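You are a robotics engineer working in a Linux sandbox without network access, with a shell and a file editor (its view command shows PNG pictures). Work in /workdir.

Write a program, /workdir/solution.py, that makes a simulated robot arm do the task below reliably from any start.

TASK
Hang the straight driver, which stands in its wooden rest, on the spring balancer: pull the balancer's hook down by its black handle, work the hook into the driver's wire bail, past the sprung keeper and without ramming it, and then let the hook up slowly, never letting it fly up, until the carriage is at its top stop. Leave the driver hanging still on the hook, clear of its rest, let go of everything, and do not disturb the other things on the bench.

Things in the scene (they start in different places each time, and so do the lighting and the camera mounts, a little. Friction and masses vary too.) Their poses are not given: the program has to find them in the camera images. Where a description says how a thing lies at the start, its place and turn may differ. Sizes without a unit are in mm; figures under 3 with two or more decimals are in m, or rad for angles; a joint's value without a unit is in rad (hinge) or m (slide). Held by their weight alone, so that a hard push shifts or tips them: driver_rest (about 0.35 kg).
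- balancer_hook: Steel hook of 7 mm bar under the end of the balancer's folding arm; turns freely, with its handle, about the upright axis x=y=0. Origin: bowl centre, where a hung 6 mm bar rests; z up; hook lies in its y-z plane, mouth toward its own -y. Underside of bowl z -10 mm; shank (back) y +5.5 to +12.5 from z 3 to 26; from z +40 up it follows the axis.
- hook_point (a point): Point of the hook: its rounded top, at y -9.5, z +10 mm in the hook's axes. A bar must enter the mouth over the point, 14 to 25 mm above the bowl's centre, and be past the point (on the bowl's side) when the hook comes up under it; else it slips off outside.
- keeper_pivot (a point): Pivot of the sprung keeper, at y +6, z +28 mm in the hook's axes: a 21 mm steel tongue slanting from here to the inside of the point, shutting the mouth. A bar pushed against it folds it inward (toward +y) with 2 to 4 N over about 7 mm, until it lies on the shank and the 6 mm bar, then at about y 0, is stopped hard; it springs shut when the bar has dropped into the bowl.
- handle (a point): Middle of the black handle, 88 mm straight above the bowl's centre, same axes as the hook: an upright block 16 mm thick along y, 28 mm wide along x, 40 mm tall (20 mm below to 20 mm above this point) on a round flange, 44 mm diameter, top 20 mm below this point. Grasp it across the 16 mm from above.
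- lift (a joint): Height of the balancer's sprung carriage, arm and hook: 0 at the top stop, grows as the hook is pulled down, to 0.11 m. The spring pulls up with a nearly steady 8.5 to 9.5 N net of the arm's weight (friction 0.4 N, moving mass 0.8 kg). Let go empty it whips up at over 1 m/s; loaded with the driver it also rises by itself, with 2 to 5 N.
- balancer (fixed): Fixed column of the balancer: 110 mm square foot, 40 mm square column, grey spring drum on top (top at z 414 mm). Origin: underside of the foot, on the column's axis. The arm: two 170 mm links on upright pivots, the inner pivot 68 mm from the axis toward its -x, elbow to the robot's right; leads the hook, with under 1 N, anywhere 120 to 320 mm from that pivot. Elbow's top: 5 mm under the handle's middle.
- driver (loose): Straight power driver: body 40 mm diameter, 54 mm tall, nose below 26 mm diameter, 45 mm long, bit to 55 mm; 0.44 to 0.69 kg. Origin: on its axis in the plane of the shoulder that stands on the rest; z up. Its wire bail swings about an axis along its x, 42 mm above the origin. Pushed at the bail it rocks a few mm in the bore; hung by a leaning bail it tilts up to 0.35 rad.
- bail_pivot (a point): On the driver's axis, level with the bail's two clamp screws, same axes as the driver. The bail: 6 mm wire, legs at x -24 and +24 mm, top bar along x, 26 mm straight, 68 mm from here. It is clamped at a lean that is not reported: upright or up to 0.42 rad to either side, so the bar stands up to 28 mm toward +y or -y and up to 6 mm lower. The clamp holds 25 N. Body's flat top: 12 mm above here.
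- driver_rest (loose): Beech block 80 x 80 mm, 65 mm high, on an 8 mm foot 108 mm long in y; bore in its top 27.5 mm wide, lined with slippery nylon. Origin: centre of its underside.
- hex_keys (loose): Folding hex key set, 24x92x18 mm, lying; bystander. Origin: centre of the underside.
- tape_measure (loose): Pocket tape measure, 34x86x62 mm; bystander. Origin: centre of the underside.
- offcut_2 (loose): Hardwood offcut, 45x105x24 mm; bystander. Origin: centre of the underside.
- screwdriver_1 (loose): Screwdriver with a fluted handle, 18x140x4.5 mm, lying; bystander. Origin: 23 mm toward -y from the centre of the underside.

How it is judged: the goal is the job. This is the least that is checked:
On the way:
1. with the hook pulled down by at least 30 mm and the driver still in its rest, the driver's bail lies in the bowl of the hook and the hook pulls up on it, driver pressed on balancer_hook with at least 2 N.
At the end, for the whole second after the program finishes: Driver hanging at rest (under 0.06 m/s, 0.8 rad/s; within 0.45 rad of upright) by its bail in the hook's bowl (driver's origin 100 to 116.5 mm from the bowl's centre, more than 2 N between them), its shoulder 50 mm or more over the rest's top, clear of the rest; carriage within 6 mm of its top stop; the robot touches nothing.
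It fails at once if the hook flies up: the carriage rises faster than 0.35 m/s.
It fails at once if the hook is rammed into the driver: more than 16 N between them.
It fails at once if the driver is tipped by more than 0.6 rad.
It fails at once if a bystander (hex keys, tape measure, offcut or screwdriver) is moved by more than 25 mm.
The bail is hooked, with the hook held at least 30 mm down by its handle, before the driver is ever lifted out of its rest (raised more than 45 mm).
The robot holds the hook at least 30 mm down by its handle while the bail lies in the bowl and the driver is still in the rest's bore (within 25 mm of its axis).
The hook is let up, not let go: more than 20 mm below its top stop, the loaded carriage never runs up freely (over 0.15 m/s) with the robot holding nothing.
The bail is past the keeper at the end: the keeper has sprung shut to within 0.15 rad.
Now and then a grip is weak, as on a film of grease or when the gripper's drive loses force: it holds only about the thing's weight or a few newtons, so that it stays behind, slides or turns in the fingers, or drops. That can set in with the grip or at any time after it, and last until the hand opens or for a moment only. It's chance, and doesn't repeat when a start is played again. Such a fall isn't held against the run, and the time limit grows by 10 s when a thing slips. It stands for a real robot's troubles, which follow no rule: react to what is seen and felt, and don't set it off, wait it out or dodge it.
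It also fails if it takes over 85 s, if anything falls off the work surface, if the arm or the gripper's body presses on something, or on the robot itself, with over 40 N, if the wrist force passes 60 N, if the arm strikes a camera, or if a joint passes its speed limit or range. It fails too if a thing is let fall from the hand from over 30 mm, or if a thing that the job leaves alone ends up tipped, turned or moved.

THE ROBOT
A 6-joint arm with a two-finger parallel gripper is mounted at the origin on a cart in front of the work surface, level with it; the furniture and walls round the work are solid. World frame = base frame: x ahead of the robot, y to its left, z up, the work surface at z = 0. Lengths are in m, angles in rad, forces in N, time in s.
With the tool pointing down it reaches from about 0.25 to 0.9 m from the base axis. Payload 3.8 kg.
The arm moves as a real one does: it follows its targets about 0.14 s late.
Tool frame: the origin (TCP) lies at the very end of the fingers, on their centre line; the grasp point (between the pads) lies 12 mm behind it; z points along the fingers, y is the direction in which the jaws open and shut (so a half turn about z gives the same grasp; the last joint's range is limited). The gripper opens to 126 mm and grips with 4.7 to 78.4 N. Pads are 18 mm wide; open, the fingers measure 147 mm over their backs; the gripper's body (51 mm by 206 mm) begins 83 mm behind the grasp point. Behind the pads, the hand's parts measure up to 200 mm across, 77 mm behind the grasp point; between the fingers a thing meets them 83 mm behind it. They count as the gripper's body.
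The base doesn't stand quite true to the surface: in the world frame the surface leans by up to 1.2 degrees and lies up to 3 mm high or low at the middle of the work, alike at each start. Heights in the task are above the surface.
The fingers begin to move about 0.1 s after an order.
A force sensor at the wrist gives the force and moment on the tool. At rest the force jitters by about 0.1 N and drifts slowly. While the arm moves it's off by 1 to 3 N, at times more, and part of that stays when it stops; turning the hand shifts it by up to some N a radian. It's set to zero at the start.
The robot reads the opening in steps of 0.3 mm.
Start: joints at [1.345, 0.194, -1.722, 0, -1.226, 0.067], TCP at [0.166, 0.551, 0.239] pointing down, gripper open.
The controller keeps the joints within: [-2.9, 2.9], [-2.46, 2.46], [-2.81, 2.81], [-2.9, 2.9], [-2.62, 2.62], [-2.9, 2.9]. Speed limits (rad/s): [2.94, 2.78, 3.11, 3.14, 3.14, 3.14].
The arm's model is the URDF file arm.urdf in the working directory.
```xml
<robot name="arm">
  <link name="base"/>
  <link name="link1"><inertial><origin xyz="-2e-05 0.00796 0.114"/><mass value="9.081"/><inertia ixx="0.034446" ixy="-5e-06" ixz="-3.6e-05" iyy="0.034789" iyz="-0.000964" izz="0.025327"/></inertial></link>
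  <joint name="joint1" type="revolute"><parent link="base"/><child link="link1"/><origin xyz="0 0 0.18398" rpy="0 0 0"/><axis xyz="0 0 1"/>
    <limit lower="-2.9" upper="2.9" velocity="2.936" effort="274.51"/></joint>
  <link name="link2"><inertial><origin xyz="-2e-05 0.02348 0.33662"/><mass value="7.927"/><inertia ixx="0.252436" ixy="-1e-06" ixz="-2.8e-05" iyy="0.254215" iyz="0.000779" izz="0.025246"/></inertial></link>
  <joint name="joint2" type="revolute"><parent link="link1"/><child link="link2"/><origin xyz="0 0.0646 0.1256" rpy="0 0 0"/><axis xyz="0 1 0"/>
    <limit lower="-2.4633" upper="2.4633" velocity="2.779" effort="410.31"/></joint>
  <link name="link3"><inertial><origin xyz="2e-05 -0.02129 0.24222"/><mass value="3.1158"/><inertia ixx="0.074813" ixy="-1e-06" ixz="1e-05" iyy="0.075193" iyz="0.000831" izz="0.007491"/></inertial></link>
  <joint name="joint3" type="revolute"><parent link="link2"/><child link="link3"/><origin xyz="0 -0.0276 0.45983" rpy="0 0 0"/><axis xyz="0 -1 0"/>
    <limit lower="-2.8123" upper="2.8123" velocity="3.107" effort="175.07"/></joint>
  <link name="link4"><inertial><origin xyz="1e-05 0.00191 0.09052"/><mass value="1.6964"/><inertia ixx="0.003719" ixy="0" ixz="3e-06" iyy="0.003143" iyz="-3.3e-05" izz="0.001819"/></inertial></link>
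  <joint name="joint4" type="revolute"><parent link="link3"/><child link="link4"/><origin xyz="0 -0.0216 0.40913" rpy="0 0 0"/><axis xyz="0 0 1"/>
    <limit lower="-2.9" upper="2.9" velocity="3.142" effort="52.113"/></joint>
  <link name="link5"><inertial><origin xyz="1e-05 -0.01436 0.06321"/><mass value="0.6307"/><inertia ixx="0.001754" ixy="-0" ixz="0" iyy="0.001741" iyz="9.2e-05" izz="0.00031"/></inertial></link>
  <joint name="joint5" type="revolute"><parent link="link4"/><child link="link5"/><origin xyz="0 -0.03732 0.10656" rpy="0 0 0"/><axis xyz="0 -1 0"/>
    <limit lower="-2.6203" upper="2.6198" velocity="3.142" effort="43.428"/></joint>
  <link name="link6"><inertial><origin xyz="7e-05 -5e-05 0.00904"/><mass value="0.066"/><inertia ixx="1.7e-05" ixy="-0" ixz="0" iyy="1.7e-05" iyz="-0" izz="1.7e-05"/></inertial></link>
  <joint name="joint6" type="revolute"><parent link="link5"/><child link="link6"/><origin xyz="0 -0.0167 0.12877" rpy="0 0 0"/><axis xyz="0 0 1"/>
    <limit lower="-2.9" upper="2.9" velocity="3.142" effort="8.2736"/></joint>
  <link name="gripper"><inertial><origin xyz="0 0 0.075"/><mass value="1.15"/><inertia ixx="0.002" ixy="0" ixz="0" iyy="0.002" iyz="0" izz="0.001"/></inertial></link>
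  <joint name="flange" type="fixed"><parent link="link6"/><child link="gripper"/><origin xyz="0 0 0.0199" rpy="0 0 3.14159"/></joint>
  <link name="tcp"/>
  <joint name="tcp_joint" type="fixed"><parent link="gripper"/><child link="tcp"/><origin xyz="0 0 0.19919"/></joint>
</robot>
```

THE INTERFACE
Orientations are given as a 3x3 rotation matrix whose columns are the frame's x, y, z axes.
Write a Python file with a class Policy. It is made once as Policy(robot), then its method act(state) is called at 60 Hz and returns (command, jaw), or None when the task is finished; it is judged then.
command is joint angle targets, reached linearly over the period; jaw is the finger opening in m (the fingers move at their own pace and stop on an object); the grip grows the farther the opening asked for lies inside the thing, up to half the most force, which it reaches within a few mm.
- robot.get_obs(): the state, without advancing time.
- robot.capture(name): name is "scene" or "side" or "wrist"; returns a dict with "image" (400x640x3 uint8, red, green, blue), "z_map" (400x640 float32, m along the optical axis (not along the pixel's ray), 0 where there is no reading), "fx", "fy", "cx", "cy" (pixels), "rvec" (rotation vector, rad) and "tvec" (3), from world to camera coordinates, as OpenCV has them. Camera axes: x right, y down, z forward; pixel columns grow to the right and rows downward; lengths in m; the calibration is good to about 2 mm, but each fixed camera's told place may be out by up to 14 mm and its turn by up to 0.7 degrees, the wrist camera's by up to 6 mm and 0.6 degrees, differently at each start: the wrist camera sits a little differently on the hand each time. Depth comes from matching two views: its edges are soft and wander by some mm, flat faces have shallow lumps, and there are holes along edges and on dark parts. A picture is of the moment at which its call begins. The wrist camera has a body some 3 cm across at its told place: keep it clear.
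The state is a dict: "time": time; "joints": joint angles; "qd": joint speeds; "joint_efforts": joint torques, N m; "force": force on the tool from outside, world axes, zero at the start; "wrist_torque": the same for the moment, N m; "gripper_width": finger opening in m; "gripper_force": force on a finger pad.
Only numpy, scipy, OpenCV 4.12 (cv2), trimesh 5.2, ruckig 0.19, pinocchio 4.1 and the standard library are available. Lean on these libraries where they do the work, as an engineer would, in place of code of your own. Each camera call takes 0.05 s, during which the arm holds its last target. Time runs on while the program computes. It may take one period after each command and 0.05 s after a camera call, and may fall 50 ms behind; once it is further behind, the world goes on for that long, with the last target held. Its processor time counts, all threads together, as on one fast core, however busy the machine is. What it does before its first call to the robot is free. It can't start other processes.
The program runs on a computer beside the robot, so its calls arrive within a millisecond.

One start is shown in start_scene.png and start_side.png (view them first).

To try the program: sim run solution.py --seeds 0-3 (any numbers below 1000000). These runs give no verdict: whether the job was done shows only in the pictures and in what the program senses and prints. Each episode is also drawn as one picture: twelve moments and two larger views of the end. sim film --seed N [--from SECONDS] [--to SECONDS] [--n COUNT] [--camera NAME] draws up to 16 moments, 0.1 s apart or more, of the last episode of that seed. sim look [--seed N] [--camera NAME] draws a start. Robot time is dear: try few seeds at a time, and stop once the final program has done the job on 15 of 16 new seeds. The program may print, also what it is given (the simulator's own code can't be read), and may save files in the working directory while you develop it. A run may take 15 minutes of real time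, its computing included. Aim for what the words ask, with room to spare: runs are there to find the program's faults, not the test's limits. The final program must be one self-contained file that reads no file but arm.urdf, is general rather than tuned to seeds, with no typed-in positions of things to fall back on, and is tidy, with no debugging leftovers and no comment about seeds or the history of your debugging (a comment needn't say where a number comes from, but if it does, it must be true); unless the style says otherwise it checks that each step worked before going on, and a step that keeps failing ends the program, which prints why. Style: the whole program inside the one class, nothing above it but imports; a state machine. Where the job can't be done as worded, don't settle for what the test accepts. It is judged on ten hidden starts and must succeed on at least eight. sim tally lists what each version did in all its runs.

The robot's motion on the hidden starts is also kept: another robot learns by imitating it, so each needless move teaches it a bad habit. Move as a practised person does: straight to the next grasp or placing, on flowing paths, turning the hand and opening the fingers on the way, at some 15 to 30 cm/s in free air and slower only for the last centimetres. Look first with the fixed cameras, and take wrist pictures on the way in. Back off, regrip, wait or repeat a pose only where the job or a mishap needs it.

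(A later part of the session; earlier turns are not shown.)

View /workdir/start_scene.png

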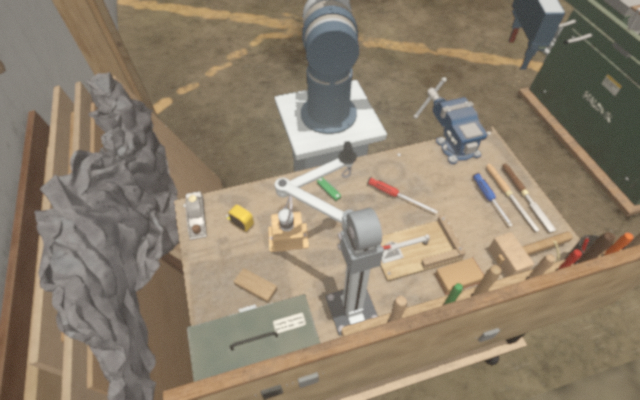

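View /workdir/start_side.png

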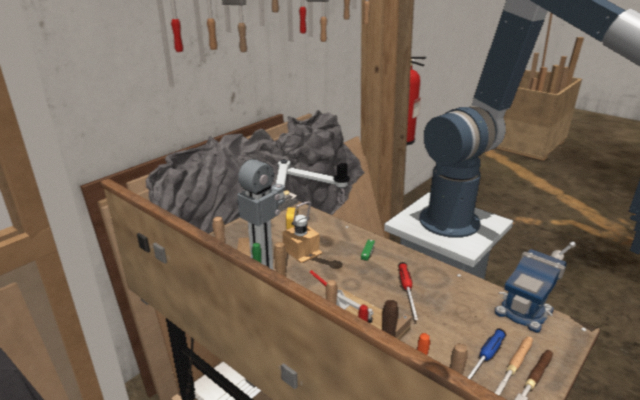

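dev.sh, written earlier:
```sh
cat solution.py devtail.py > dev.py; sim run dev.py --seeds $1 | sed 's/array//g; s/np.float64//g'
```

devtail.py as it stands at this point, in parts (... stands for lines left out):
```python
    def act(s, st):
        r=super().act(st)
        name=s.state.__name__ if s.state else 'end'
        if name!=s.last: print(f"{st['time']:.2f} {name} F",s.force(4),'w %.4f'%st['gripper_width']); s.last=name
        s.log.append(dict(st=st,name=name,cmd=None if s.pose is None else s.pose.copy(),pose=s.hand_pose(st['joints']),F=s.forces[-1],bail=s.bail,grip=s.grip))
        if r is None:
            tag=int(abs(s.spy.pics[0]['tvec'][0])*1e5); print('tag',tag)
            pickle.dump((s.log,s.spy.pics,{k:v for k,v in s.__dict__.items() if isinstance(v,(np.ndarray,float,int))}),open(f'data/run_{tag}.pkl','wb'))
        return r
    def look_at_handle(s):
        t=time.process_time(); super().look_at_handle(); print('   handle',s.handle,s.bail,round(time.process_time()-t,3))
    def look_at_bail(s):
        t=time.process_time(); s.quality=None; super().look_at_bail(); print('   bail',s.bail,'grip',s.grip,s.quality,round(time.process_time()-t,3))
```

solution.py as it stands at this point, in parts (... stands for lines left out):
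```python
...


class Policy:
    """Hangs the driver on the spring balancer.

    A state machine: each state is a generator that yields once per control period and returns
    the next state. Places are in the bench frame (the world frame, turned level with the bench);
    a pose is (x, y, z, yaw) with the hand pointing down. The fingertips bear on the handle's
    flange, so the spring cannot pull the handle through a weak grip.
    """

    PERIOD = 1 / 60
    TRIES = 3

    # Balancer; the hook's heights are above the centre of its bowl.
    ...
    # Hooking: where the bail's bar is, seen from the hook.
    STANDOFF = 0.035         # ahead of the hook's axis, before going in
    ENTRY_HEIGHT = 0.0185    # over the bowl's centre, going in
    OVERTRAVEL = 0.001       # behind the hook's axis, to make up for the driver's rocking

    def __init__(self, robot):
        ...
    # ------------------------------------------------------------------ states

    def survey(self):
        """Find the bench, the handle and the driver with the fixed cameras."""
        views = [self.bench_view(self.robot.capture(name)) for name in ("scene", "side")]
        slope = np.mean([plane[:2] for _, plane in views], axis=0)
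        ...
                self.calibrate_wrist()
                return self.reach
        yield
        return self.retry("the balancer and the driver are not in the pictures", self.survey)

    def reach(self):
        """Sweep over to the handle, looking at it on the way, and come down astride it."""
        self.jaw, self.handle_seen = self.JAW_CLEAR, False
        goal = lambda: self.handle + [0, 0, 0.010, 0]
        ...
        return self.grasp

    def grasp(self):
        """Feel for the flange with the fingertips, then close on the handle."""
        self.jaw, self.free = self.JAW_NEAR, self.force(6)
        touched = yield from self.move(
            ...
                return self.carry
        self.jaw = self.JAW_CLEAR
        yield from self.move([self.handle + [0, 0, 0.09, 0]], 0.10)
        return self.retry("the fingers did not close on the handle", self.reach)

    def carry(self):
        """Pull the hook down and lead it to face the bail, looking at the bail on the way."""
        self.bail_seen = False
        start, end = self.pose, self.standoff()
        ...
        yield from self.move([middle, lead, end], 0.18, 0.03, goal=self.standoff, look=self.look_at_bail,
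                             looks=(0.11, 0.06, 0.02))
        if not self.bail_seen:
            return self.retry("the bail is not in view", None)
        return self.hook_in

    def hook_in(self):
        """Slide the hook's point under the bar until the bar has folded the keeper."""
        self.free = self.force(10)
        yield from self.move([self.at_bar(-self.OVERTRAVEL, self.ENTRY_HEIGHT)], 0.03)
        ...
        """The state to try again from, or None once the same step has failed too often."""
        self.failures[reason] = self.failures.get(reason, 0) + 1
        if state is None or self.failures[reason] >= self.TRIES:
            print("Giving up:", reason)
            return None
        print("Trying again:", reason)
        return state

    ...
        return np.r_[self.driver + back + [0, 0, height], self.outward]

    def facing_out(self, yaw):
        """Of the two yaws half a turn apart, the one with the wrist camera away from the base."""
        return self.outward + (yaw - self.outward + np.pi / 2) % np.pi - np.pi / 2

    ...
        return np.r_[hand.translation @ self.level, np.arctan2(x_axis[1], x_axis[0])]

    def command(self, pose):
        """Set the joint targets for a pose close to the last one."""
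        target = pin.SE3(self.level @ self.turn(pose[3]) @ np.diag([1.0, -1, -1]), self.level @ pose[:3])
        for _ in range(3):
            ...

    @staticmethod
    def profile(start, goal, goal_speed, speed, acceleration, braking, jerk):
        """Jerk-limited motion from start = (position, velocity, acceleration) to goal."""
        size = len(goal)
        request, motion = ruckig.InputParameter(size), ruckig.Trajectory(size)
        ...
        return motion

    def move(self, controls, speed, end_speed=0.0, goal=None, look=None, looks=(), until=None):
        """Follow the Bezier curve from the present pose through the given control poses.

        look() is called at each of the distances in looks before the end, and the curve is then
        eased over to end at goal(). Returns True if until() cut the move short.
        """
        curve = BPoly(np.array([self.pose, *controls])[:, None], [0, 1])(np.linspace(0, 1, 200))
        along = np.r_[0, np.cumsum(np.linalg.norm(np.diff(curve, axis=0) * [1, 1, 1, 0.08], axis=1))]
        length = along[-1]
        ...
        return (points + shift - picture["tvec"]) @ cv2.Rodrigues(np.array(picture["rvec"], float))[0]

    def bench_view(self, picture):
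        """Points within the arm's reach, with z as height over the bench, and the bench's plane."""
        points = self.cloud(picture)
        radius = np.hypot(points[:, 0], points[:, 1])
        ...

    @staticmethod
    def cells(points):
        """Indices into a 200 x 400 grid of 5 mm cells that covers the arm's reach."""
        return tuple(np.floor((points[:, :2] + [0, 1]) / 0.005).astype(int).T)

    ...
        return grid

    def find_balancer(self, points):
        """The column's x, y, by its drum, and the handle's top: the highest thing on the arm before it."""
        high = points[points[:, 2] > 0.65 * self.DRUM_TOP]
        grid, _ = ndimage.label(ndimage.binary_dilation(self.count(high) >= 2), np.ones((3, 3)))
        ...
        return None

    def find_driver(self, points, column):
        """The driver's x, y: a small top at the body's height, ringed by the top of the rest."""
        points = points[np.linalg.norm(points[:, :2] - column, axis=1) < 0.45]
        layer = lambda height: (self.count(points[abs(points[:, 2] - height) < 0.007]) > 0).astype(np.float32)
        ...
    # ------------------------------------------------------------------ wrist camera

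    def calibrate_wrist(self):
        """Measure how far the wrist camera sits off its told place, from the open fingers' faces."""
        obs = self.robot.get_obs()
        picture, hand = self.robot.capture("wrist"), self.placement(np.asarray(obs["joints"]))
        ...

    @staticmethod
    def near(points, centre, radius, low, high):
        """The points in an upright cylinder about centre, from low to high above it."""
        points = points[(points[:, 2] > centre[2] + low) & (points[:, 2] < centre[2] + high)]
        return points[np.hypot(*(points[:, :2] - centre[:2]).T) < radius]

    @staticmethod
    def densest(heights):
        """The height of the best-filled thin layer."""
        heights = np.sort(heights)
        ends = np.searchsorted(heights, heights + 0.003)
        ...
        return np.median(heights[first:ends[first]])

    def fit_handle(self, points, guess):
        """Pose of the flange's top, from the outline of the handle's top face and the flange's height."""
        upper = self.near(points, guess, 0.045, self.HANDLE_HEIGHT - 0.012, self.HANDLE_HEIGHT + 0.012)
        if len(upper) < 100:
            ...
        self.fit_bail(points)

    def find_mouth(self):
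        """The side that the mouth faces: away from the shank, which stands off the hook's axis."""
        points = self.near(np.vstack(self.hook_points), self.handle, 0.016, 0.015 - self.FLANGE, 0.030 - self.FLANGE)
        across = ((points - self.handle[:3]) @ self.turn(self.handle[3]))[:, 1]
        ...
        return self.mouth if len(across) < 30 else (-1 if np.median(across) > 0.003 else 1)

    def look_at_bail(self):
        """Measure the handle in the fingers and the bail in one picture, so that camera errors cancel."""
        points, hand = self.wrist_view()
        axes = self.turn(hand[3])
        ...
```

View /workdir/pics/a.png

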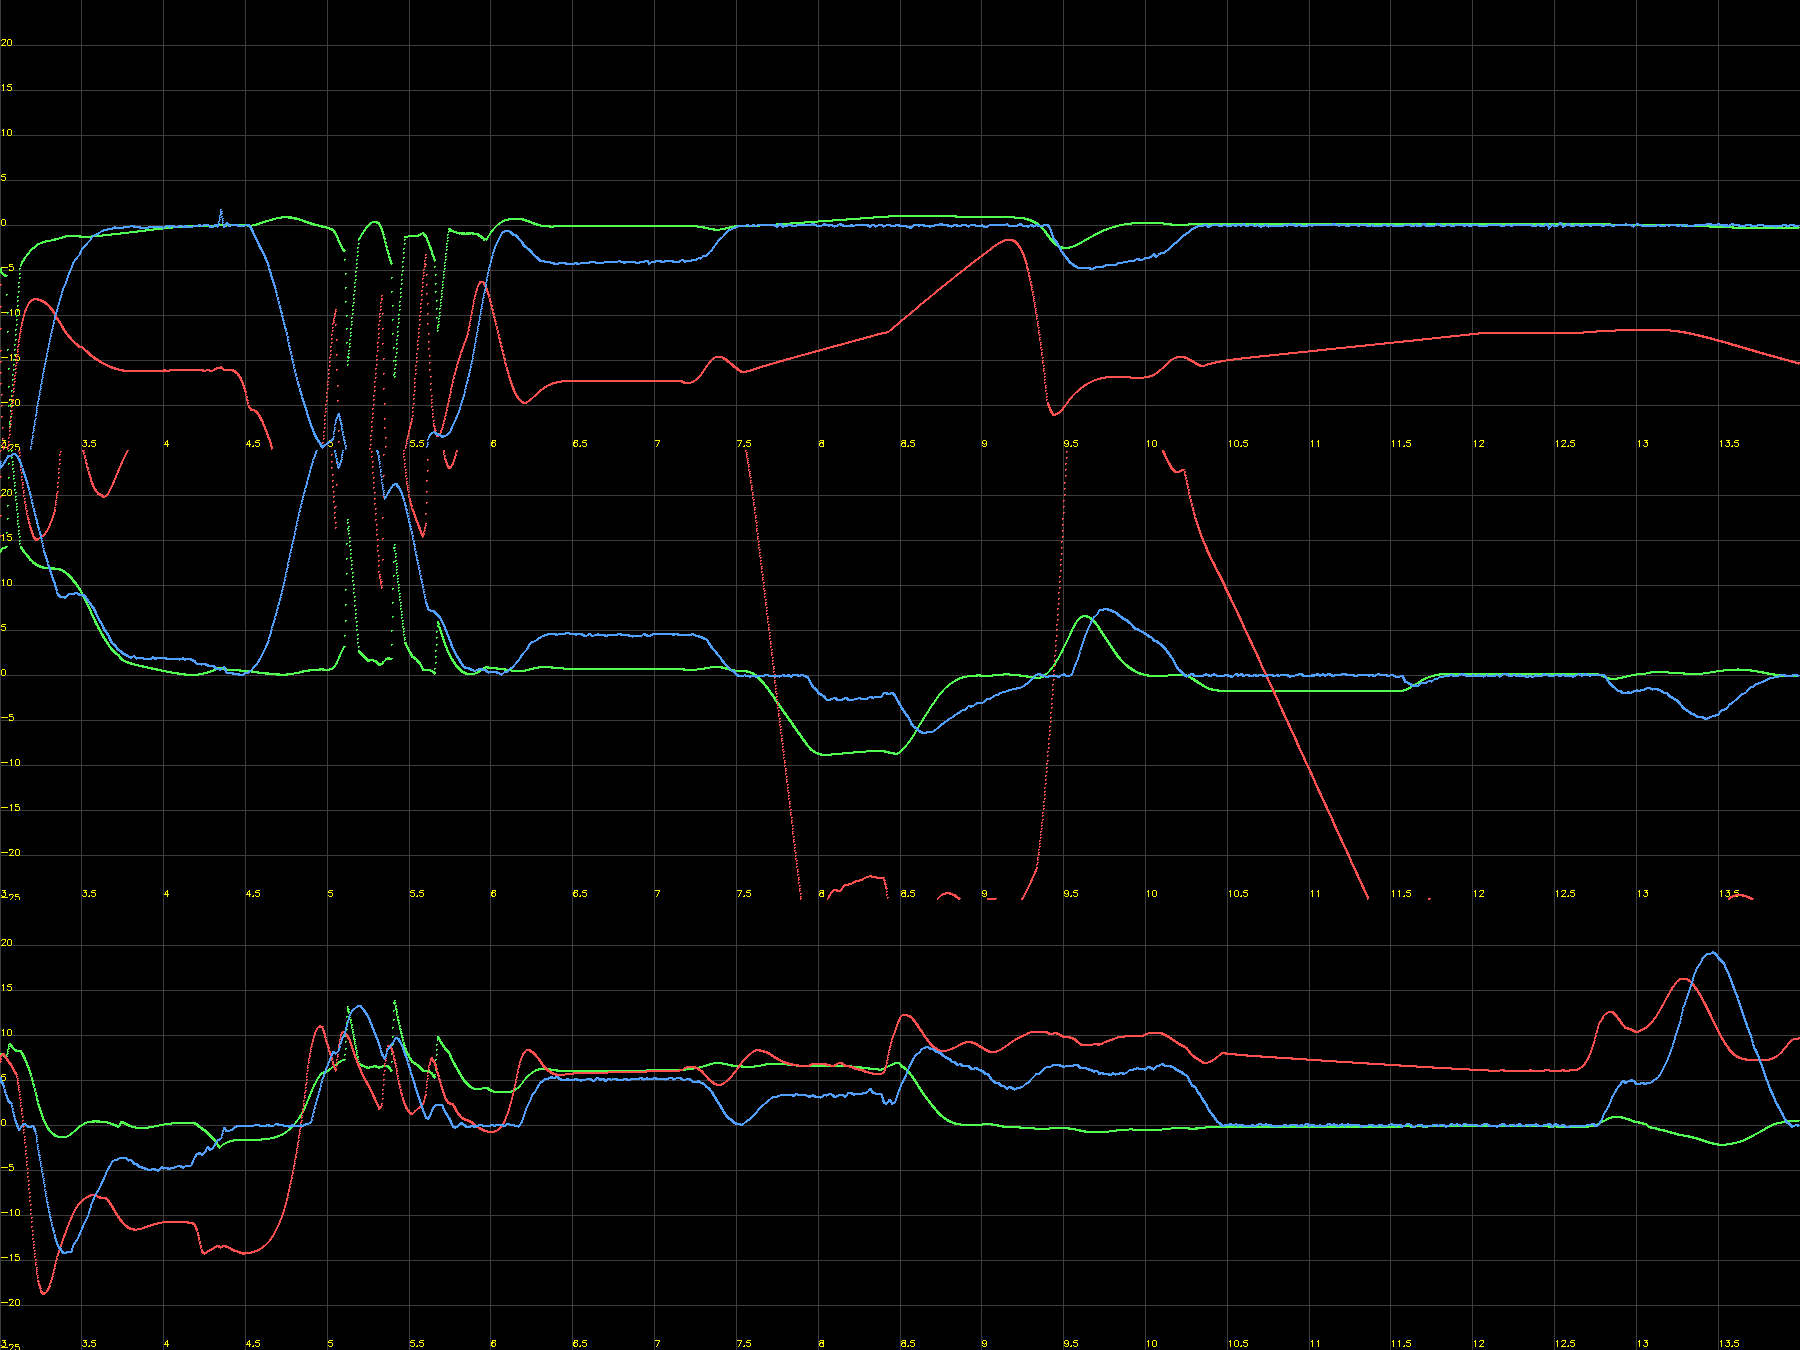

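```bash
cd /workdir; cat > solution.py <<'E'
import cv2
import numpy as np
import pinocchio as pin
import ruckig
from scipy import ndimage
from scipy.interpolate import BPoly
from scipy.optimize import least_squares
from scipy.spatial.transform import Rotation


class Policy:
    """Hangs the driver on the spring balancer.

    A state machine: survey, reach, grasp, carry, hook_in, seat, lift, steady, release, inspect,
    with back_out and give_up for mishaps. Each state is a generator that yields once per control
    period and returns the next state.

    Places are in the bench frame (the world frame, turned level with the bench). A pose is
    (x, y, z, yaw) of the fingertips, pointing down, with the jaws closing across the yaw direction.
    The fingertips bear on the handle's flange, so the spring cannot pull it through a weak grip.
    """

    PERIOD = 1 / 60
    ARM_LAG = 0.14
    TRIM_GAIN = 3.5          # 1/s
    TRIES = 3

    # Balancer.
    DRUM_TOP = 0.414
    FLANGE = 0.068           # its top, over the centre of the hook's bowl
    HANDLE_HEIGHT = 0.040
    HANDLE_WIDTH = 0.028
    HANDLE_THICKNESS = 0.016

    # Driver; heights are over its shoulder, which stands on the rest's top.
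    REST_TOP = 0.065
    BODY_HEIGHT = 0.054
    BODY_RADIUS = 0.020
    MASS_CENTRE = 0.018
    NOSE = 0.045
    BIT = 0.055
    BIT_PLAY = 0.010         # from the bore's axis to its wall
    BAIL_PIVOT = 0.042
    BAIL_LENGTH = 0.068
    BAIL_HALF_WIDTH = 0.024
    BAIL_CORNER = 0.011
    MAX_LEAN = 0.42

    # Hand.
    PAD_HALF_WIDTH = 0.009
    JAW_CLEAR = 0.040
    JAW_NEAR = 0.023
    JAW_GRIP = 0.008

    # Where the bail's bar is, seen from the hook.
    STANDOFF = 0.030         # ahead of the hook's axis, before going in
    ENTRY_HEIGHT = 0.019     # over the bowl's centre, going in
    OVERTRAVEL = 0.001       # behind the hook's axis, to make up for the driver's rocking

    def __init__(self, robot):
        self.robot = robot
        self.model = pin.buildModelFromUrdf("arm.urdf")
        self.data = self.model.createData()
        self.tcp = self.model.getFrameId("tcp")

        self.obs = None
        self.forces = []                  # wrist force history, bench axes
        self.pose = self.joints = self.jaw = None   # what is being asked for
        self.sent = []                    # (time, joints) of the recent targets, before trimming
        self.trim = np.zeros(6)
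        self.gripping = False
        self.speed = 0.0                  # along the path, handed from one move to the next
        self.left = 0.0                   # of the present move

        self.level = np.eye(3)            # bench axes in the world frame
        self.camera_shift = np.zeros(3)   # wrist camera's mounting error, in its own axes
        self.outward = 0.0                # yaw from the base to the balancer's column
        self.handle = None                # pose of the flange's top, at the top stop
        self.handle_seen = False
        self.hook_views = []
        self.mouth = -1                   # the mouth faces the hand's right (-1) or left (+1)
        self.grip = np.zeros(3)           # flange's top, seen from the fingertips
        self.top = None                   # fingertip height at the top stop
        self.no_load = self.pull = None   # upward wrist force with a free hand, with the empty hook
        self.shoulder = None              # driver's origin, standing in the rest
        self.driver_views = []
        self.bail = None                  # its yaw and lean

        self.failures = {}
        self.state = self.survey()

    def act(self, state):
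        self.obs = state
        self.forces.append(state["force"] @ self.level)
        if self.joints is None:
            self.joints, self.jaw = np.array(state["joints"]), state["gripper_width"]
        held = self.joints
        while self.state is not None:
            try:
                next(self.state)
                return self.trimmed(held), self.jaw
            except StopIteration as finished:
                self.state = finished.value() if finished.value else None
        return None

    # ------------------------------------------------------------------ states

    def survey(self):
        """Find the bench, the handle and the driver with the fixed cameras."""
        views = [self.bench_view(self.robot.capture(name)) for name in ("scene", "side")]
        if self.pose is None:
            slope = np.mean([plane[:2] for _, plane in views], axis=0)
            self.level = Rotation.from_rotvec([slope[1], -slope[0], 0]).as_matrix()
            self.pose = self.hand_pose(self.joints)
            self.calibrate_wrist()
        self.obs = self.robot.get_obs()
        for points, _ in views:
            balancer = self.find_balancer(points)
            driver = balancer and self.find_driver(points, balancer[0])
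            if driver is not None:
                column, handle_top = balancer
                self.outward = np.arctan2(column[1], column[0])
                self.handle = np.r_[handle_top - [0, 0, self.HANDLE_HEIGHT], self.outward]
                self.shoulder = np.r_[driver, self.REST_TOP]
                yield
                return self.reach
        return self.retry("the balancer and the driver are not in the pictures", self.survey)

    def reach(self):
        """Sweep over to the handle, looking at it on the way, and come down astride it."""
        self.jaw, self.handle_seen = self.JAW_CLEAR, False
        goal = lambda: self.handle + [0, 0, 0.009, 0]
        start, end = self.pose, goal()
        distance = np.linalg.norm((end - start)[:2])
        over = end + [0, 0, min(0.14, 0.07 + distance / 2), 0]
        rise = start + (over - start) * [0.35, 0.35, 0, 0.7]
        rise[2] = max(start[2], end[2] + 0.08)
        blind = yield from self.move(
            [rise, over, end], 0.30, 0.03, goal, self.look_at_handle, (0.29, 0.21, 0.14, 0.085),
            until=lambda: not self.handle_seen and self.left < 0.06)
        if blind:
            return self.retry("the handle is not where the fixed cameras saw it", self.survey)
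        self.mouth = self.find_mouth()
        return self.grasp

    def grasp(self):
        """Feel for the flange with the fingertips, then close on the handle."""
        self.jaw, self.no_load = self.JAW_NEAR, self.force(0.4)[2]
        touched = yield from self.move([self.handle - [0, 0, 0.016, 0]], 0.03,
                                       until=lambda: self.force(0.03)[2] > self.no_load + 5)
        self.top = self.hand_pose(self.obs["joints"])[2]
        if touched and abs(self.top - self.handle[2]) < 0.012:
            self.jaw = self.JAW_GRIP
            self.gripping = yield from self.wait(1.0, until=lambda: self.holding() and self.obs["gripper_force"] > 0.5)
            if self.gripping:
                self.grip = np.zeros(3)
                return self.carry
        yield from self.let_go()
        return self.retry("the fingers did not close on the handle", self.reach)

    def carry(self):
        """Pull the hook down and lead it to face the bail, looking at the bail on the way."""
        start, end = self.pose, self.standoff()
        ahead = self.STANDOFF - self.mouth * ((start - end)[:3] @ self.turn(end[3]))[1]
        lead = self.standoff(np.clip(0.7 * ahead, 0.045, 0.06))
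        if ahead > 0.035:
            controls = [start + (lead - start) * [0.4, 0.4, 0.7, 0.6], lead, end]
        else:
            over = np.r_[lead[:2], start[2], lead[3]]
            controls = [over, over, lead, end]
        blocked = yield from self.move(controls, 0.18, 0.035, self.standoff, self.look_at_bail, (0.13, 0.07, 0.025),
                                       until=lambda: self.side_force() > 15 or not self.holding())
        if not self.holding():
            yield from self.let_go()
            return self.retry("the handle came out of the fingers", self.survey)
        if blocked:
            return self.retry("the balancer's arm does not follow", self.back_out)
        if self.bail is None:
            yield from self.move([self.pose + np.r_[self.turn(self.pose[3]) @ [-0.04, 0, 0], 0]], 0.15)
            self.look_at_bail()
            return self.retry("the bail is not in view", self.carry)
        return self.hook_in

    def hook_in(self):
        """Slide the hook's point under the bar until the bar has folded the keeper."""
        began = len(self.forces)
        resistance = lambda: self.side_force() if len(self.forces) > began + 12 else 0
        yield from self.move([self.at_bar(-self.OVERTRAVEL, self.ENTRY_HEIGHT)], 0.035, until=lambda: resistance() > 6)
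        self.pull = np.median(self.forces[began:], axis=0)[2]
        if self.left > 0.004:
            return self.retry("the hook met something before the keeper", self.back_out)
        return self.seat

    def seat(self):
        """Let the hook up under the bar; the driver's weight must come on as the bowl reaches it."""
        contact, trace = self.at_bar(0, 0)[2], []

        def record():
            trace.append((self.hand_pose(self.obs["joints"])[2] - contact, self.forces[-1][2]))
            return sum(rise > 0.005 for rise, _ in trace) >= 8

        yield from self.move([self.at_bar(-self.OVERTRAVEL, 0), self.at_bar(0, -0.024)], 0.04, 0.04,
                             until=record, carry_on=True)
        rise, force = np.array(trace).T
        step = np.median(force[rise < max(-0.005, rise[0] + 0.001)]) - np.median(force[-8:])
        if step < 2:
            yield from self.wait(0.5)
            if not self.loaded():
                return self.retry("the hook came up empty", self.back_out)
        return self.lift

    def lift(self):
        """Let the hook up. As the nose leaves the bore, lead the hook across until the driver hangs
        at its natural tilt with only the bit in the bore, so that it comes out without swinging."""
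        yaw, lean = self.bail
        bar_out, bar_up = self.BAIL_LENGTH * np.sin(lean), self.BAIL_PIVOT + self.BAIL_LENGTH * np.cos(lean)
        tip_out = (self.BIT + self.MASS_CENTRE) * np.sin(np.arctan2(bar_out, bar_up - self.MASS_CENTRE))
        across = bar_out + tip_out - np.clip(tip_out, -self.BIT_PLAY, self.BIT_PLAY)
        nose_out = self.at_bar(0, -self.NOSE - 0.002)
        hanging = nose_out - np.r_[self.turn(yaw)[:, 1] * across, 0]
        end = np.r_[hanging[:2], self.top - 0.002, yaw]
        yield from self.move([self.at_bar(0, 0.009 - self.NOSE)], 0.05, 0.035)
        yield from self.move([nose_out, nose_out, hanging, hanging, end], 0.035, until=lambda: self.side_force() > 15)
        return self.steady

    def steady(self):
        """Hold on until the driver's swing no longer shows in the wrist force."""
        yield from self.wait(2.0)
        if not self.loaded():
            return self.retry("the driver came off the hook", self.carry)
        return self.release

    def release(self):
        yield from self.let_go()
        return self.inspect

    def inspect(self):
        """Check that the hook is at its top stop, and that the driver has left the rest behind."""
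        picture, _ = self.wrist_picture()
        yield
        return None

    def back_out(self):
        """Draw the hook straight back from the bail and look again."""
        back = self.pose + np.r_[self.turn(self.pose[3]) @ [0, -self.mouth * 0.05, 0], 0]
        yield from self.move([back], 0.06)
        self.driver_views, self.bail = [], None
        self.look_at_bail()
        return self.carry

    def give_up(self):
        """Let the hook up before ending, so that it does not fly."""
        yield from self.let_go()
        return None

    def retry(self, reason, state):
        """The state to try again from, or give_up once the same step has failed too often."""
        self.failures[reason] = self.failures.get(reason, 0) + 1
        if self.failures[reason] < self.TRIES:
            print("Trying again:", reason)
            return state
        print("Giving up:", reason)
        return self.give_up if self.gripping else None

    def let_go(self):
        """Loosen the jaws, let the flange follow the fingertips to the top stop, and draw clear."""
        if self.gripping and self.pose[2] < self.top - 0.005:
            yield from self.move([np.r_[self.pose[:2], self.top - 0.002, self.pose[3]]], 0.05)
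        self.jaw = self.JAW_NEAR
        yield from self.wait(0.5, until=lambda: self.obs["gripper_force"] < 0.5)
        self.gripping = False
        yield from self.move([self.pose + [0, 0, 0.008, 0]], 0.04, 0.04)
        self.jaw = self.JAW_CLEAR
        yield from self.move([self.pose + [0, 0, 0.07, 0]], 0.20)

    # ------------------------------------------------------------------ places

    def at_bar(self, ahead, above):
        """Hand pose with the standing driver's bar this far ahead of the hook's axis and above its bowl."""
        yaw, lean = self.bail
        bar = np.array([0, np.sin(lean), np.cos(lean)]) * self.BAIL_LENGTH + [0, 0, self.BAIL_PIVOT]
        flange = bar + [0, -self.mouth * ahead, self.FLANGE - above]
        return np.r_[self.shoulder + self.turn(yaw) @ (flange - self.grip), yaw]

    def standoff(self, ahead=STANDOFF):
        """Hand pose facing the bail; until that has been seen, one that is clear of any bail."""
        if self.bail is not None:
            return self.at_bar(ahead, self.ENTRY_HEIGHT)
        height = self.BAIL_PIVOT + self.BAIL_LENGTH + self.FLANGE - self.ENTRY_HEIGHT
        offset = [0, -self.mouth * (ahead + 2 * self.BODY_RADIUS), height]
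        return np.r_[self.shoulder + self.turn(self.outward) @ offset, self.outward]

    def facing_out(self, yaw):
        """Of the two yaws half a turn apart, the one with the wrist camera away from the base."""
        return self.outward + (yaw - self.outward + np.pi / 2) % np.pi - np.pi / 2

    @staticmethod
    def turn(yaw):
        return pin.utils.rotate("z", float(yaw))

    # ------------------------------------------------------------------ motion

    def placement(self, joints):
        pin.framesForwardKinematics(self.model, self.data, np.asarray(joints))
        return self.data.oMf[self.tcp].copy()

    def hand_pose(self, joints):
        hand = self.placement(joints)
        x_axis = hand.rotation[:, 0] @ self.level
        return np.r_[hand.translation @ self.level, np.arctan2(x_axis[1], x_axis[0])]

    def command(self, pose):
        """Set the joint targets for a pose close to the last one."""
        target = pin.SE3(self.level @ self.turn(pose[3]) @ np.diag([1.0, -1, -1]), self.level @ pose[:3])
        for _ in range(3):
            error = pin.log6(self.placement(self.joints).actInv(target)).vector
            jacobian = pin.computeFrameJacobian(self.model, self.data, self.joints, self.tcp)
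            self.joints = self.joints + np.linalg.solve(jacobian, error)
        self.pose = pose

    def trimmed(self, held):
        """The joint targets, plus an integral trim for the error that joint friction leaves under load."""
        now = self.obs["time"]
        self.sent = self.sent[-40:] + [(now + 0.001, held), (now + self.PERIOD, self.joints)]
        times, targets = zip(*self.sent)
        due = np.array([np.interp(now - self.ARM_LAG, times, joint) for joint in np.transpose(targets)])
        error = due - self.obs["joints"] if self.gripping else -self.trim
        self.trim = np.clip(self.trim + self.TRIM_GAIN * self.PERIOD * error, -0.015, 0.015)
        return self.joints + self.trim

    @staticmethod
    def profile(start, goal, goal_speed, speed, acceleration, braking, jerk):
        """Jerk-limited motion from start = (position, velocity, acceleration) to goal."""
        request, motion = ruckig.InputParameter(len(goal)), ruckig.Trajectory(len(goal))
        request.current_position, request.current_velocity, request.current_acceleration = start
        request.target_position, request.target_velocity = goal, goal_speed
        request.max_velocity, request.max_jerk = speed, jerk
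        request.max_acceleration, request.min_acceleration = acceleration, [-b for b in braking]
        ruckig.Ruckig(len(goal)).calculate(request, motion)
        return motion

    def move(self, controls, speed, end_speed=0.0, goal=None, look=None, looks=(), until=None, carry_on=False):
        """Follow the Bezier curve from the present pose through the given control poses.

        look() is called at each of the distances in looks before the end, and the curve is then
        eased over to end at goal(). Returns True if until() cut the move short; with carry_on the
        next move then starts at the present speed.
        """
        curve = BPoly(np.array([self.pose, *controls])[:, None], [0, 1])(np.linspace(0, 1, 200))
        along = np.r_[0, np.cumsum(np.linalg.norm(np.diff(curve, axis=0) * [1, 1, 1, 0.08], axis=1))]
        length = along[-1]
        end_speed = min(end_speed, 4 * length)
        progress = self.profile(([0], [min(self.speed, 6 * length)], [0]), [length], [end_speed],
                                [speed], [0.6], [0.3], [2.5])
        scale, still = np.array([1, 1, 1, 10]), np.zeros(4)
        ease = lambda start, offset: self.profile(start, offset, still, 0.12 * scale, 0.5 * scale, 0.5 * scale, 6 * scale)
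        easing, eased_at = ease((still, still, still), still), 0.0
        looks = [d for d in looks if d < length] or list(looks[-1:])
        began = self.obs["time"]
        while True:
            now = self.obs["time"] - began + self.PERIOD
            (done,), (self.speed,), _ = progress.at_time(min(now, progress.duration))
            offset = easing.at_time(min(now - eased_at, easing.duration))
            self.left = length - done
            self.command(np.array([np.interp(done, along, axis) for axis in curve.T]) + offset[0])
            yield
            if until and until():
                self.speed *= carry_on
                return True
            if looks and self.left <= looks[0]:
                looks.pop(0)
                look()
                easing, eased_at = ease(offset, goal() - curve[-1]), self.obs["time"] - began
            elif now >= max(progress.duration, eased_at + easing.duration):
                self.speed *= now < progress.duration + 0.1
                return False

    def wait(self, seconds, until=None):
        """Hold still; returns True if until() came true in time."""
        end, self.speed = self.obs["time"] + seconds, 0.0
        while self.obs["time"] < end:
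            if until and until():
                return True
            yield
        return False

    # ------------------------------------------------------------------ touch

    def recent_forces(self, seconds):
        return np.array(self.forces[-round(seconds / self.PERIOD):])

    def force(self, seconds):
        return np.median(self.recent_forces(seconds), axis=0)

    def side_force(self):
        return np.linalg.norm(self.force(0.08)[:2])

    def holding(self):
        return abs(self.obs["gripper_width"] - self.HANDLE_THICKNESS) < 0.004

    def loaded(self):
        """Whether the driver's weight has taken its share of the spring's pull off the hand."""
        return self.force(0.25)[2] < self.pull - 2.8

    # ------------------------------------------------------------------ fixed cameras

    @staticmethod
    def cloud(picture, shift=(0, 0, 0), corner=(0, 0), far_corner=(None, None)):
        """World points of a picture's depth readings, between two pixel corners (column, row)."""
        depth = picture["z_map"][corner[1]:far_corner[1], corner[0]:far_corner[0]]
        v, u = np.nonzero(depth)
        z = depth[v, u]
        x, y = (u + corner[0] - picture["cx"]) / picture["fx"], (v + corner[1] - picture["cy"]) / picture["fy"]
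        return (np.c_[x * z, y * z, z] + shift - picture["tvec"]) @ Rotation.from_rotvec(picture["rvec"]).as_matrix()

    def bench_view(self, picture):
        """Points within the arm's reach, with z as height over the bench, and the bench's plane."""
        points = self.cloud(picture)
        points = points[(points[:, 0] > 0.2) & (np.hypot(*points[:, :2].T) < 0.9) & (points[:, 2] > -0.05)]
        low = points[points[:, 2] < 0.04][::5]
        terms = np.c_[low[:, :2], np.ones(len(low))]
        plane = np.array([0, 0, np.median(low[:, 2])])
        for band in (0.015, 0.008, 0.005, 0.003, 0.003):
            flat = abs(terms @ plane - low[:, 2]) < band
            plane = np.linalg.lstsq(terms[flat], low[flat, 2], rcond=None)[0]
        points[:, 2] -= points[:, :2] @ plane[:2] + plane[2]
        return points, plane

    @staticmethod
    def cells(points):
        """Indices into a 200 x 400 grid of 5 mm cells that covers the arm's reach."""
        return tuple(np.floor((points[:, :2] + [0, 1]) / 0.005).astype(int).T)

    def count(self, points):
        grid = np.zeros((200, 400), np.float32)
        np.add.at(grid, self.cells(points), 1)
        return grid

    def find_balancer(self, points):
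        """The column's x, y, by its drum, and the handle's top: the highest thing on the arm before it."""
        high = points[points[:, 2] > 0.65 * self.DRUM_TOP]
        grid, _ = ndimage.label(ndimage.binary_dilation(self.count(high) >= 2), np.ones((3, 3)))
        labels = grid[self.cells(high)]
        parts = [high[labels == label] for label in np.flatnonzero(np.bincount(labels)[1:] > 100) + 1]
        for part in parts:
            drum = part[part[:, 2] > self.DRUM_TOP - 0.012]
            if len(drum) < 60 or np.percentile(drum[:, 2], 95) > self.DRUM_TOP + 0.01 or drum.std(0).max() > 0.03:
                continue
            column = np.median(drum[:, :2], axis=0)
            distance = lambda p: np.linalg.norm(p[:, :2] - column, axis=1)
            arm = np.vstack([p for p in parts if p is part or distance(p).max() < 0.42])
            arm = arm[(distance(arm) > 0.12) & (arm[:, :2] @ column < column @ column) & (arm[:, 2] < self.DRUM_TOP - 0.05)]
            if len(arm) > 100:
                top = np.sort(arm[:, 2])[-5]
                return column, np.r_[np.median(arm[arm[:, 2] > top - 0.008, :2], axis=0), top]
        return None

    def find_driver(self, points, column):
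        """The driver's x, y: a small top at the body's height, ringed by the top of the rest."""
        points = points[np.linalg.norm(points[:, :2] - column, axis=1) < 0.45]
        layer = lambda height: (self.count(points[abs(points[:, 2] - height) < 0.007]) > 0).astype(np.float32)
        cover = lambda grid, shape: cv2.filter2D(grid, -1, shape.astype(np.float32) / shape.sum())
        radius = 0.005 * np.hypot(*np.mgrid[-9:10, -9:10])
        body, ring = radius <= self.BODY_RADIUS, (radius > 0.027) & (radius <= 0.040)
        top = layer(self.REST_TOP + self.BODY_HEIGHT)
        score = (cover(top, body) - cover(top, ring)) * cover(layer(self.REST_TOP), ring)
        if score.max() < 0.06:
            return None
        return (np.array(np.unravel_index(score.argmax(), score.shape)) + 0.5) * 0.005 - [0, 1]

    # ------------------------------------------------------------------ wrist camera

    def calibrate_wrist(self):
        """Measure how far the wrist camera sits off its told place, from the open fingers' faces."""
        obs = self.robot.get_obs()
        picture, hand = self.robot.capture("wrist"), self.placement(obs["joints"])
        points = (self.cloud(picture) - hand.translation) @ hand.rotation
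        points = points[(abs(points[:, 2] + 0.025) < 0.013) & (abs(points[:, 0]) < 0.02)]
        errors = []
        for side in (-1, 1):
            x, y = points[:, 0], side * points[:, 1] - obs["gripper_width"] / 2
            x, y = x[abs(y) < 0.02], y[abs(y) < 0.02]
            front = np.median(x[y > np.percentile(y, 10) + 0.003])
            inner = np.median(y[abs(x - front + self.PAD_HALF_WIDTH) < 0.005])
            errors.append([front - self.PAD_HALF_WIDTH, side * inner, 0])
        self.camera_shift = -Rotation.from_rotvec(picture["rvec"]).apply(hand.rotation @ np.mean(errors, axis=0))

    def wrist_picture(self):
        """A wrist picture and the hand's pose at that moment."""
        hand = self.hand_pose(self.robot.get_obs()["joints"])
        picture = self.robot.capture("wrist")
        self.obs = self.robot.get_obs()
        return picture, hand

    def points_about(self, picture, centre, radius):
        """Bench-frame points from the part of a wrist picture that shows a ball about centre."""
        x, y, z = Rotation.from_rotvec(picture["rvec"]).apply(self.level @ centre[:3]) + picture["tvec"]
        pixel = np.array([picture["cx"] + picture["fx"] * x / z, picture["cy"] + picture["fy"] * y / z])
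        size = 1.4 * picture["fx"] * radius / z
        corners = np.clip([pixel - size, pixel + size], 0, 10000).astype(int)
        return self.cloud(picture, self.camera_shift, *corners) @ self.level

    @staticmethod
    def near(points, centre, radius, low, high):
        """The points in an upright cylinder about centre, from low to high above it."""
        points = points[(points[:, 2] > centre[2] + low) & (points[:, 2] < centre[2] + high)]
        return points[np.hypot(*(points[:, :2] - centre[:2]).T) < radius]

    @staticmethod
    def densest(points):
        """The height of the best-filled thin layer."""
        heights = np.sort(points[:, 2])
        ends = np.searchsorted(heights, heights + 0.003)
        first = np.argmax(ends - np.arange(len(heights)))
        return np.median(heights[first:ends[first]])

    def look_at_handle(self):
        picture, _ = self.wrist_picture()
        points = self.points_about(picture, self.handle, 0.07)
        self.hook_views.append(self.near(points, self.handle, 0.05, -0.08, -0.02))
        handle = self.fit_handle(points, self.handle)
        if handle is not None:
            self.handle, self.handle_seen = handle, True
        self.add_driver_view(self.points_about(picture, self.shoulder + [0, 0, 0.05], 0.08), stride=3)

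    def fit_handle(self, points, guess):
        """Pose of the flange's top, from the outline of the handle's top face and the flange's height."""
        upper = self.near(points, guess, 0.05, self.HANDLE_HEIGHT - 0.013, self.HANDLE_HEIGHT + 0.013)
        if len(upper) < 100:
            return None
        top = self.densest(upper)
        face = upper[abs(upper[:, 2] - top) < 0.003, :2]
        face = face[np.linalg.norm(face - np.median(face, axis=0), axis=1) < 0.021]
        if len(face) < 60:
            return None
        centre, size, angle = cv2.minAreaRect((face * 1000).astype(np.float32))
        centre = np.r_[np.array(centre) / 1000, top - self.HANDLE_HEIGHT]
        flange = self.near(points, centre, 0.021, -0.004, 0.007)
        if len(flange) < 40 or not (22 < max(size) < 33 and 10 < min(size) < 20):
            return None
        yaw = np.radians(angle + 90 * (size[1] > size[0]))
        return np.r_[centre[:2], self.densest(flange), self.facing_out(yaw)]

    def find_mouth(self):
        """The side that the mouth faces: away from the shank, which stands off the hook's axis."""
        bowl = self.handle[:3] - [0, 0, self.FLANGE]
        shank = self.near(np.vstack(self.hook_views), bowl, 0.016, 0.015, 0.030)
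        self.hook_views = []
        if len(shank) < 30:
            return self.mouth
        return -1 if np.median((shank - bowl) @ self.turn(self.handle[3])[:, 1]) > 0.003 else 1

    def look_at_bail(self):
        """Measure the handle in the fingers and the bail in one picture, so that camera errors cancel."""
        picture, hand = self.wrist_picture()
        local = (self.points_about(picture, hand, 0.03) - hand[:3]) @ self.turn(hand[3])
        local = local[abs(local[:, 1]) < 0.005]
        face = local[abs(local[:, 2] - 0.02) < 0.008, 0]
        if len(face) > 20:
            front = np.median(face)
            flange = local[(abs(local[:, 0] - front - 0.004) < 0.0025) & (abs(local[:, 2]) < 0.01)]
            height = self.densest(flange) if len(flange) > 10 else self.grip[2]
            self.grip = np.array([front - self.HANDLE_WIDTH / 2, 0, height])
        points = self.points_about(picture, self.shoulder + [0, 0, 0.05], 0.07)
        on_hook = (np.hypot(*(points[:, :2] - hand[:2]).T) < 0.024) & (points[:, 2] > hand[2] - self.FLANGE - 0.02)
        self.add_driver_view(points[~on_hook], stride=1)

    def add_driver_view(self, points, stride):
        """Pool the points on the body's top and the bail with those of earlier pictures, and fit them:
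        the balancer's arm hides some part in most. Far pictures are thinned by the stride."""
        rest = self.near(points, self.shoulder, 0.04, -0.014, 0.014)
        if len(rest) < 150:
            return
        self.shoulder[2] = self.densest(rest)
        upper = self.near(points, self.shoulder, 0.065, self.BODY_HEIGHT - 0.003, self.BAIL_PIVOT + self.BAIL_LENGTH + 0.006)
        self.driver_views.append(upper[::stride] - [0, 0, self.shoulder[2]])
        self.fit_bail(np.vstack(self.driver_views))

    def wire_distance(self, points, axis, yaw, lean):
        """Distance of the points (z over the shoulder) from the centre line of the bail's wire."""
        x, y, z = ((points - [*axis, self.BAIL_PIVOT]) @ self.turn(yaw)).T
        up, off = y * np.sin(lean) + z * np.cos(lean), y * np.cos(lean) - z * np.sin(lean)
        a, b = abs(x) - self.BAIL_HALF_WIDTH + self.BAIL_CORNER, up - self.BAIL_LENGTH + self.BAIL_CORNER
        in_plane = np.hypot(np.maximum(a, 0), np.maximum(b, 0)) + np.minimum(np.maximum(a, b), 0) - self.BAIL_CORNER
        return np.hypot(in_plane, off)

    def fit_bail(self, points):
        """Fit the driver's axis and the bail's yaw and lean to the wire and the body's round top."""
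        thin = lambda p, most: p[::len(p) // most + 1]
        disc = points[points[:, 2] < self.BODY_HEIGHT + 0.003]
        if len(disc) < 60:
            return
        axis = np.median(disc[:, :2], axis=0) if self.bail is None else self.shoulder[:2]
        disc = thin(self.near(disc, [*axis, 0], 0.032, 0, 1), 200)
        wire = thin(self.near(points, [*axis, 0], 0.05, self.BODY_HEIGHT + 0.010, 1), 400)
        if len(wire) < 50 or len(disc) < 50:
            return
        yaws, leans = np.arange(0, np.pi, np.pi / 16), np.linspace(-self.MAX_LEAN, self.MAX_LEAN, 9)
        cost = np.array([np.minimum(self.wire_distance(wire, axis, yaw, leans[:, None]), 0.008).sum(1) for yaw in yaws])
        best_yaw, best_lean = np.unravel_index(cost.argmin(), cost.shape)

        def residuals(p):
            overhang = np.maximum(np.hypot(*(disc[:, :2] - p[:2]).T) - self.BODY_RADIUS + 0.002, 0)
            return np.r_[self.wire_distance(wire, p[:2], p[2], p[3]) - 0.0015, overhang]

        fit = least_squares(residuals, [*axis, yaws[best_yaw], leans[best_lean]], loss="cauchy", f_scale=0.002,
                            x_scale=[1, 1, 40, 15], max_nfev=15).x
        axis, yaw = fit[:2], self.facing_out(fit[2])
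        lean = fit[3] * np.cos(yaw - fit[2])
        on_wire = wire[self.wire_distance(wire, axis, yaw, lean) < 0.0045]
        on_bar = abs((on_wire[:, :2] - axis) @ self.turn(yaw)[:2, 0]) < self.BAIL_HALF_WIDTH - 0.008
        self.quality = len(wire), len(on_wire), on_bar.sum(), len(disc)
        if len(on_wire) > len(wire) / 2 and on_bar.sum() >= 10 and abs(lean) < self.MAX_LEAN + 0.12:
            self.shoulder[:2], self.bail = axis, (yaw, lean)
E
python - <<'E'
s=open('devtail.py').read()
s=s.replace("s.force(4)","s.force(.07)").replace("bail=s.bail,","bail=s.bail,trim=s.trim,")
s=s.replace("pickle.dump((s.log,s.spy.pics,{k:v for k,v in s.__dict__.items() if isinstance(v,(np.ndarray,float,int))})","pickle.dump((s.log,s.spy.pics,{**{k:v for k,v in s.__dict__.items() if isinstance(v,(np.ndarray,float,int))},'bail':None if s.bail is None else np.r_[s.shoulder+[0,0,.042]-s.turn(s.bail[0])@s.grip,s.bail]})")
s=s.replace("s.handle,s.bail,","s.handle,s.shoulder,np.array(s.bail),").replace("'   bail',s.bail,","'   bail',s.shoulder,np.array(s.bail),")
open('devtail.py','w').write(s)
E
bash dev.sh 0-3
```

```text
seed 0: stopped at 10.19 s: the force at the wrist passed 60 N (10.19 s)
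  peaks (forces smoothed over 0.04 s; joint_speed as a share of its limit): {'wrist_N': 60.08, 'joint_speed': 0.33}
  printed:
    0.00 survey F [0. 0. 0.] w 0.1260
    0.17 reach F [0.0409 0.008  0.0089] w 0.1260
       handle [ 0.4265 -0.0828  0.302  -0.2221] [ 0.5675 -0.2525  0.0638] None 0.013
       handle [ 0.4254 -0.0754  0.3027  0.081 ] [ 0.5675 -0.2525  0.0647] None 0.021
       handle [ 0.4254 -0.0755  0.3034  0.0531] [ 0.569  -0.2514  0.0656] [0.3657 0.0853] 0.02
       handle [ 0.4251 -0.0759  0.3041  0.0168] [ 0.5693 -0.2517  0.0659] [0.3558 0.0896] 0.025
    3.55 grasp F [ 1.1958 -0.5423 -1.0734] w 0.0399
    4.27 carry F [ 1.4197 -2.8742  9.026 ] w 0.0182
       bail [ 0.569 -0.252  0.067] [0.3639 0.0818] grip [-0.0006  0.      0.0041] (380, 307, np.int64(127), 188) 0.036
       bail [ 0.5689 -0.2525  0.0675] [0.3478 0.0785] grip [-0.0008  0.      0.0038] (356, 276, np.int64(118), 194) 0.038
       bail [ 0.5688 -0.252   0.068 ] [0.347  0.0683] grip [-0.0005  0.      0.0035] (347, 277, np.int64(108), 190) 0.032
    Trying again: the balancer's arm does not follow
    5.88 back_out F [-22.5198  13.3255   9.4103] w 0.0158
       bail [ 0.5691 -0.2521  0.0679] [0.3483 0.0608] grip [-0.001   0.      0.0035] (214, 161, np.int64(55), 83) 0.034
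    7.03 carry F [ 1.2798 -0.9905  9.5561] w 0.0158
       bail [ 0.5694 -0.2529  0.068 ] [0.3596 0.0747] grip [-0.0009  0.      0.0034] (280, 212, np.int64(68), 187) 0.027
    Trying again: the balancer's arm does not follow
    7.83 back_out F [-17.0484  11.4799   9.8187] w 0.0158
       bail [ 0.5696 -0.2531  0.068 ] [0.3653 0.0881] grip [-0.0011  0.      0.0034] (211, 156, np.int64(55), 84) 0.031
    8.98 carry F [ 0.3843 -1.4348  9.8855] w 0.0158
       bail [ 0.5694 -0.2532  0.068 ] [0.3572 0.0828] grip [-0.001   0.      0.0033] (275, 205, np.int64(69), 104) 0.032
    Giving up: the balancer's arm does not follow
    9.77 give_up F [-15.3795  10.0526   8.9972] w 0.0158
seed 1: ran (15.0 s)
  peaks (forces smoothed over 0.04 s; joint_speed as a share of its limit): {'wrist_N': 10.1, 'joint_speed': 0.34}
  printed:
    0.00 survey F [0. 0. 0.] w 0.1260
    0.17 reach F [-0.017   0.1057  0.0129] w 0.1260
       handle [ 0.4523 -0.1468  0.3022 -0.2404] [ 0.4625 -0.3575  0.065 ] None 0.014
       handle [ 0.4446 -0.1377  0.3002  0.2273] [ 0.4544 -0.354   0.062 ] [0.2354 0.3001] 0.029
       handle [ 0.4445 -0.1378  0.3005  0.1339] [ 0.4541 -0.3549  0.0624] [0.1871 0.3129] 0.018
       handle [ 0.4442 -0.1384  0.3007  0.144 ] [ 0.4544 -0.3554  0.0625] [0.1819 0.3205] 0.023
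    3.75 grasp F [-0.3436  0.1621 -0.7562] w 0.0399
    4.47 carry F [-0.1691 -1.3669  8.9218] w 0.0182
       bail [ 0.4543 -0.3544  0.0625] [0.1905 0.2958] grip [-0.0009  0.      0.0041] (272, 196, np.int64(122), 169) 0.027
       bail [ 0.4544 -0.3555  0.063 ] [0.1743 0.3043] grip [-0.0009  0.      0.0037] (357, 278, np.int64(147), 180) 0.027
       bail [ 0.4543 -0.3553  0.0628] [0.1655 0.2963] grip [-0.001   0.      0.0042] (324, 269, np.int64(145), 195) 0.032
    6.02 hook_in F [-1.6284 -0.455   9.2068] w 0.0158
    7.03 seat F [-0.6791  1.1228  8.7844] w 0.0158
    8.03 lift F [-1.4509 -0.2043  2.4572] w 0.0158
    9.82 steady F [-0.9903 -0.413   3.058 ] w 0.0158
    11.82 release F [-0.791  -0.1992  2.1833] w 0.0158
    13.63 inspect F [-0.7886 -0.2365 -0.0082] w 0.0399
    13.70 end F [-0.708  -0.2365 -0.0917] w 0.0399
    tag 3020
seed 2: ran (14.72 s)
  peaks (forces smoothed over 0.04 s; joint_speed as a share of its limit): {'wrist_N': 10.45, 'joint_speed': 0.3}
  printed:
    0.00 survey F [0. 0. 0.] w 0.1260
    0.17 reach F [-0.0351 -0.024  -0.0644] w 0.1260
       handle [ 0.4429 -0.0904  0.3016 -0.2482] [ 0.4575 -0.1875  0.0605] None 0.029
       handle [ 0.4469 -0.0954  0.2974 -0.3143] [ 0.4575 -0.1875  0.06  ] None 0.029
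       handle [ 0.4477 -0.0954  0.2972 -0.3715] [ 0.4575 -0.1875  0.0597] None 0.031
       handle [ 0.448  -0.0956  0.2971 -0.3522] [ 0.4575 -0.1875  0.0595] None 0.027
    3.58 grasp F [ 0.0782 -0.0182 -0.1345] w 0.0399
    4.25 carry F [-0.6196 -0.3529  9.1586] w 0.0182
       bail [ 0.4578 -0.1995  0.0594] [ 0.0354 -0.2968] grip [-0.0004  0.      0.0019] (251, 165, np.int64(40), 193) 0.02
       bail [ 0.4579 -0.1993  0.0594] [ 0.0418 -0.3006] grip [-0.0003  0.      0.0017] (396, 268, np.int64(51), 188) 0.047
    5.62 hook_in F [-0.7079  0.6989  9.1761] w 0.0158
    6.75 seat F [0.4944 1.3787 8.335 ] w 0.0158
    7.75 lift F [-0.9222  0.5126  1.2129] w 0.0158
    9.53 steady F [-1.3743 -0.3956  1.4176] w 0.0158
    11.53 release F [-0.5857 -0.5863  2.6619] w 0.0158
    13.35 inspect F [-0.103   0.1591  0.0122] w 0.0399
    13.42 end F [-0.103  -0.0736 -0.032 ] w 0.0399
    tag 1262
seed 3: ran (14.75 s)
  peaks (forces smoothed over 0.04 s; joint_speed as a share of its limit): {'wrist_N': 9.92, 'joint_speed': 0.28}
  printed:
    0.00 survey F [0. 0. 0.] w 0.1260
    0.17 reach F [-0.0991 -0.0199 -0.0557] w 0.1260
       handle [ 0.4734 -0.062   0.3031 -0.1892] [ 0.4075 -0.2525  0.0581] None 0.012
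       handle [ 0.4736 -0.0581  0.2984 -0.274 ] [ 0.4056 -0.2474  0.0585] [-0.0118  0.3237] 0.024
       handle [ 0.4739 -0.0579  0.2988 -0.2622] [ 0.4056 -0.2474  0.0588] [-0.0212  0.319 ] 0.021
       handle [ 0.4743 -0.0587  0.2993 -0.2727] [ 0.4057 -0.2474  0.0592] [-0.0239  0.3195] 0.026
    3.53 grasp F [-0.3235  0.0006 -0.4849] w 0.0399
    4.30 carry F [-0.1506 -0.8753  8.2172] w 0.0182
       bail [ 0.4062 -0.2476  0.0597] [-0.0259  0.308 ] grip [-0.0001  0.      0.0053] (368, 269, np.int64(117), 185) 0.021
       bail [ 0.4065 -0.2484  0.0596] [-0.0336  0.3146] grip [-0.0001  0.      0.0053] (316, 228, np.int64(107), 184) 0.027
       bail [ 0.4064 -0.248   0.0595] [-0.0416  0.3052] grip [0.     0.     0.0056] (361, 274, np.int64(127), 194) 0.031
    5.80 hook_in F [ 0.2461 -0.457   9.4993] w 0.0158
    6.82 seat F [0.414  0.6509 8.5157] w 0.0158
    7.80 lift F [-0.9556 -1.7522  1.9159] w 0.0158
    9.68 steady F [-0.4578 -0.6487  1.9787] w 0.0158
    11.68 release F [-0.377  -0.3839  1.8758] w 0.0158
    13.38 inspect F [ 0.0255 -0.6512  0.4782] w 0.0399
    13.45 end F [ 0.1511 -0.6512  0.3103] w 0.0399
    tag 932
seed 0 drawn, picture: /workdir/pics/film_25_0.png
seed 1 drawn, picture: /workdir/pics/film_25_1.png
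seed 2 drawn, picture: /workdir/pics/film_25_2.png
seed 3 drawn, picture: /workdir/pics/film_25_3.png
4 run
```

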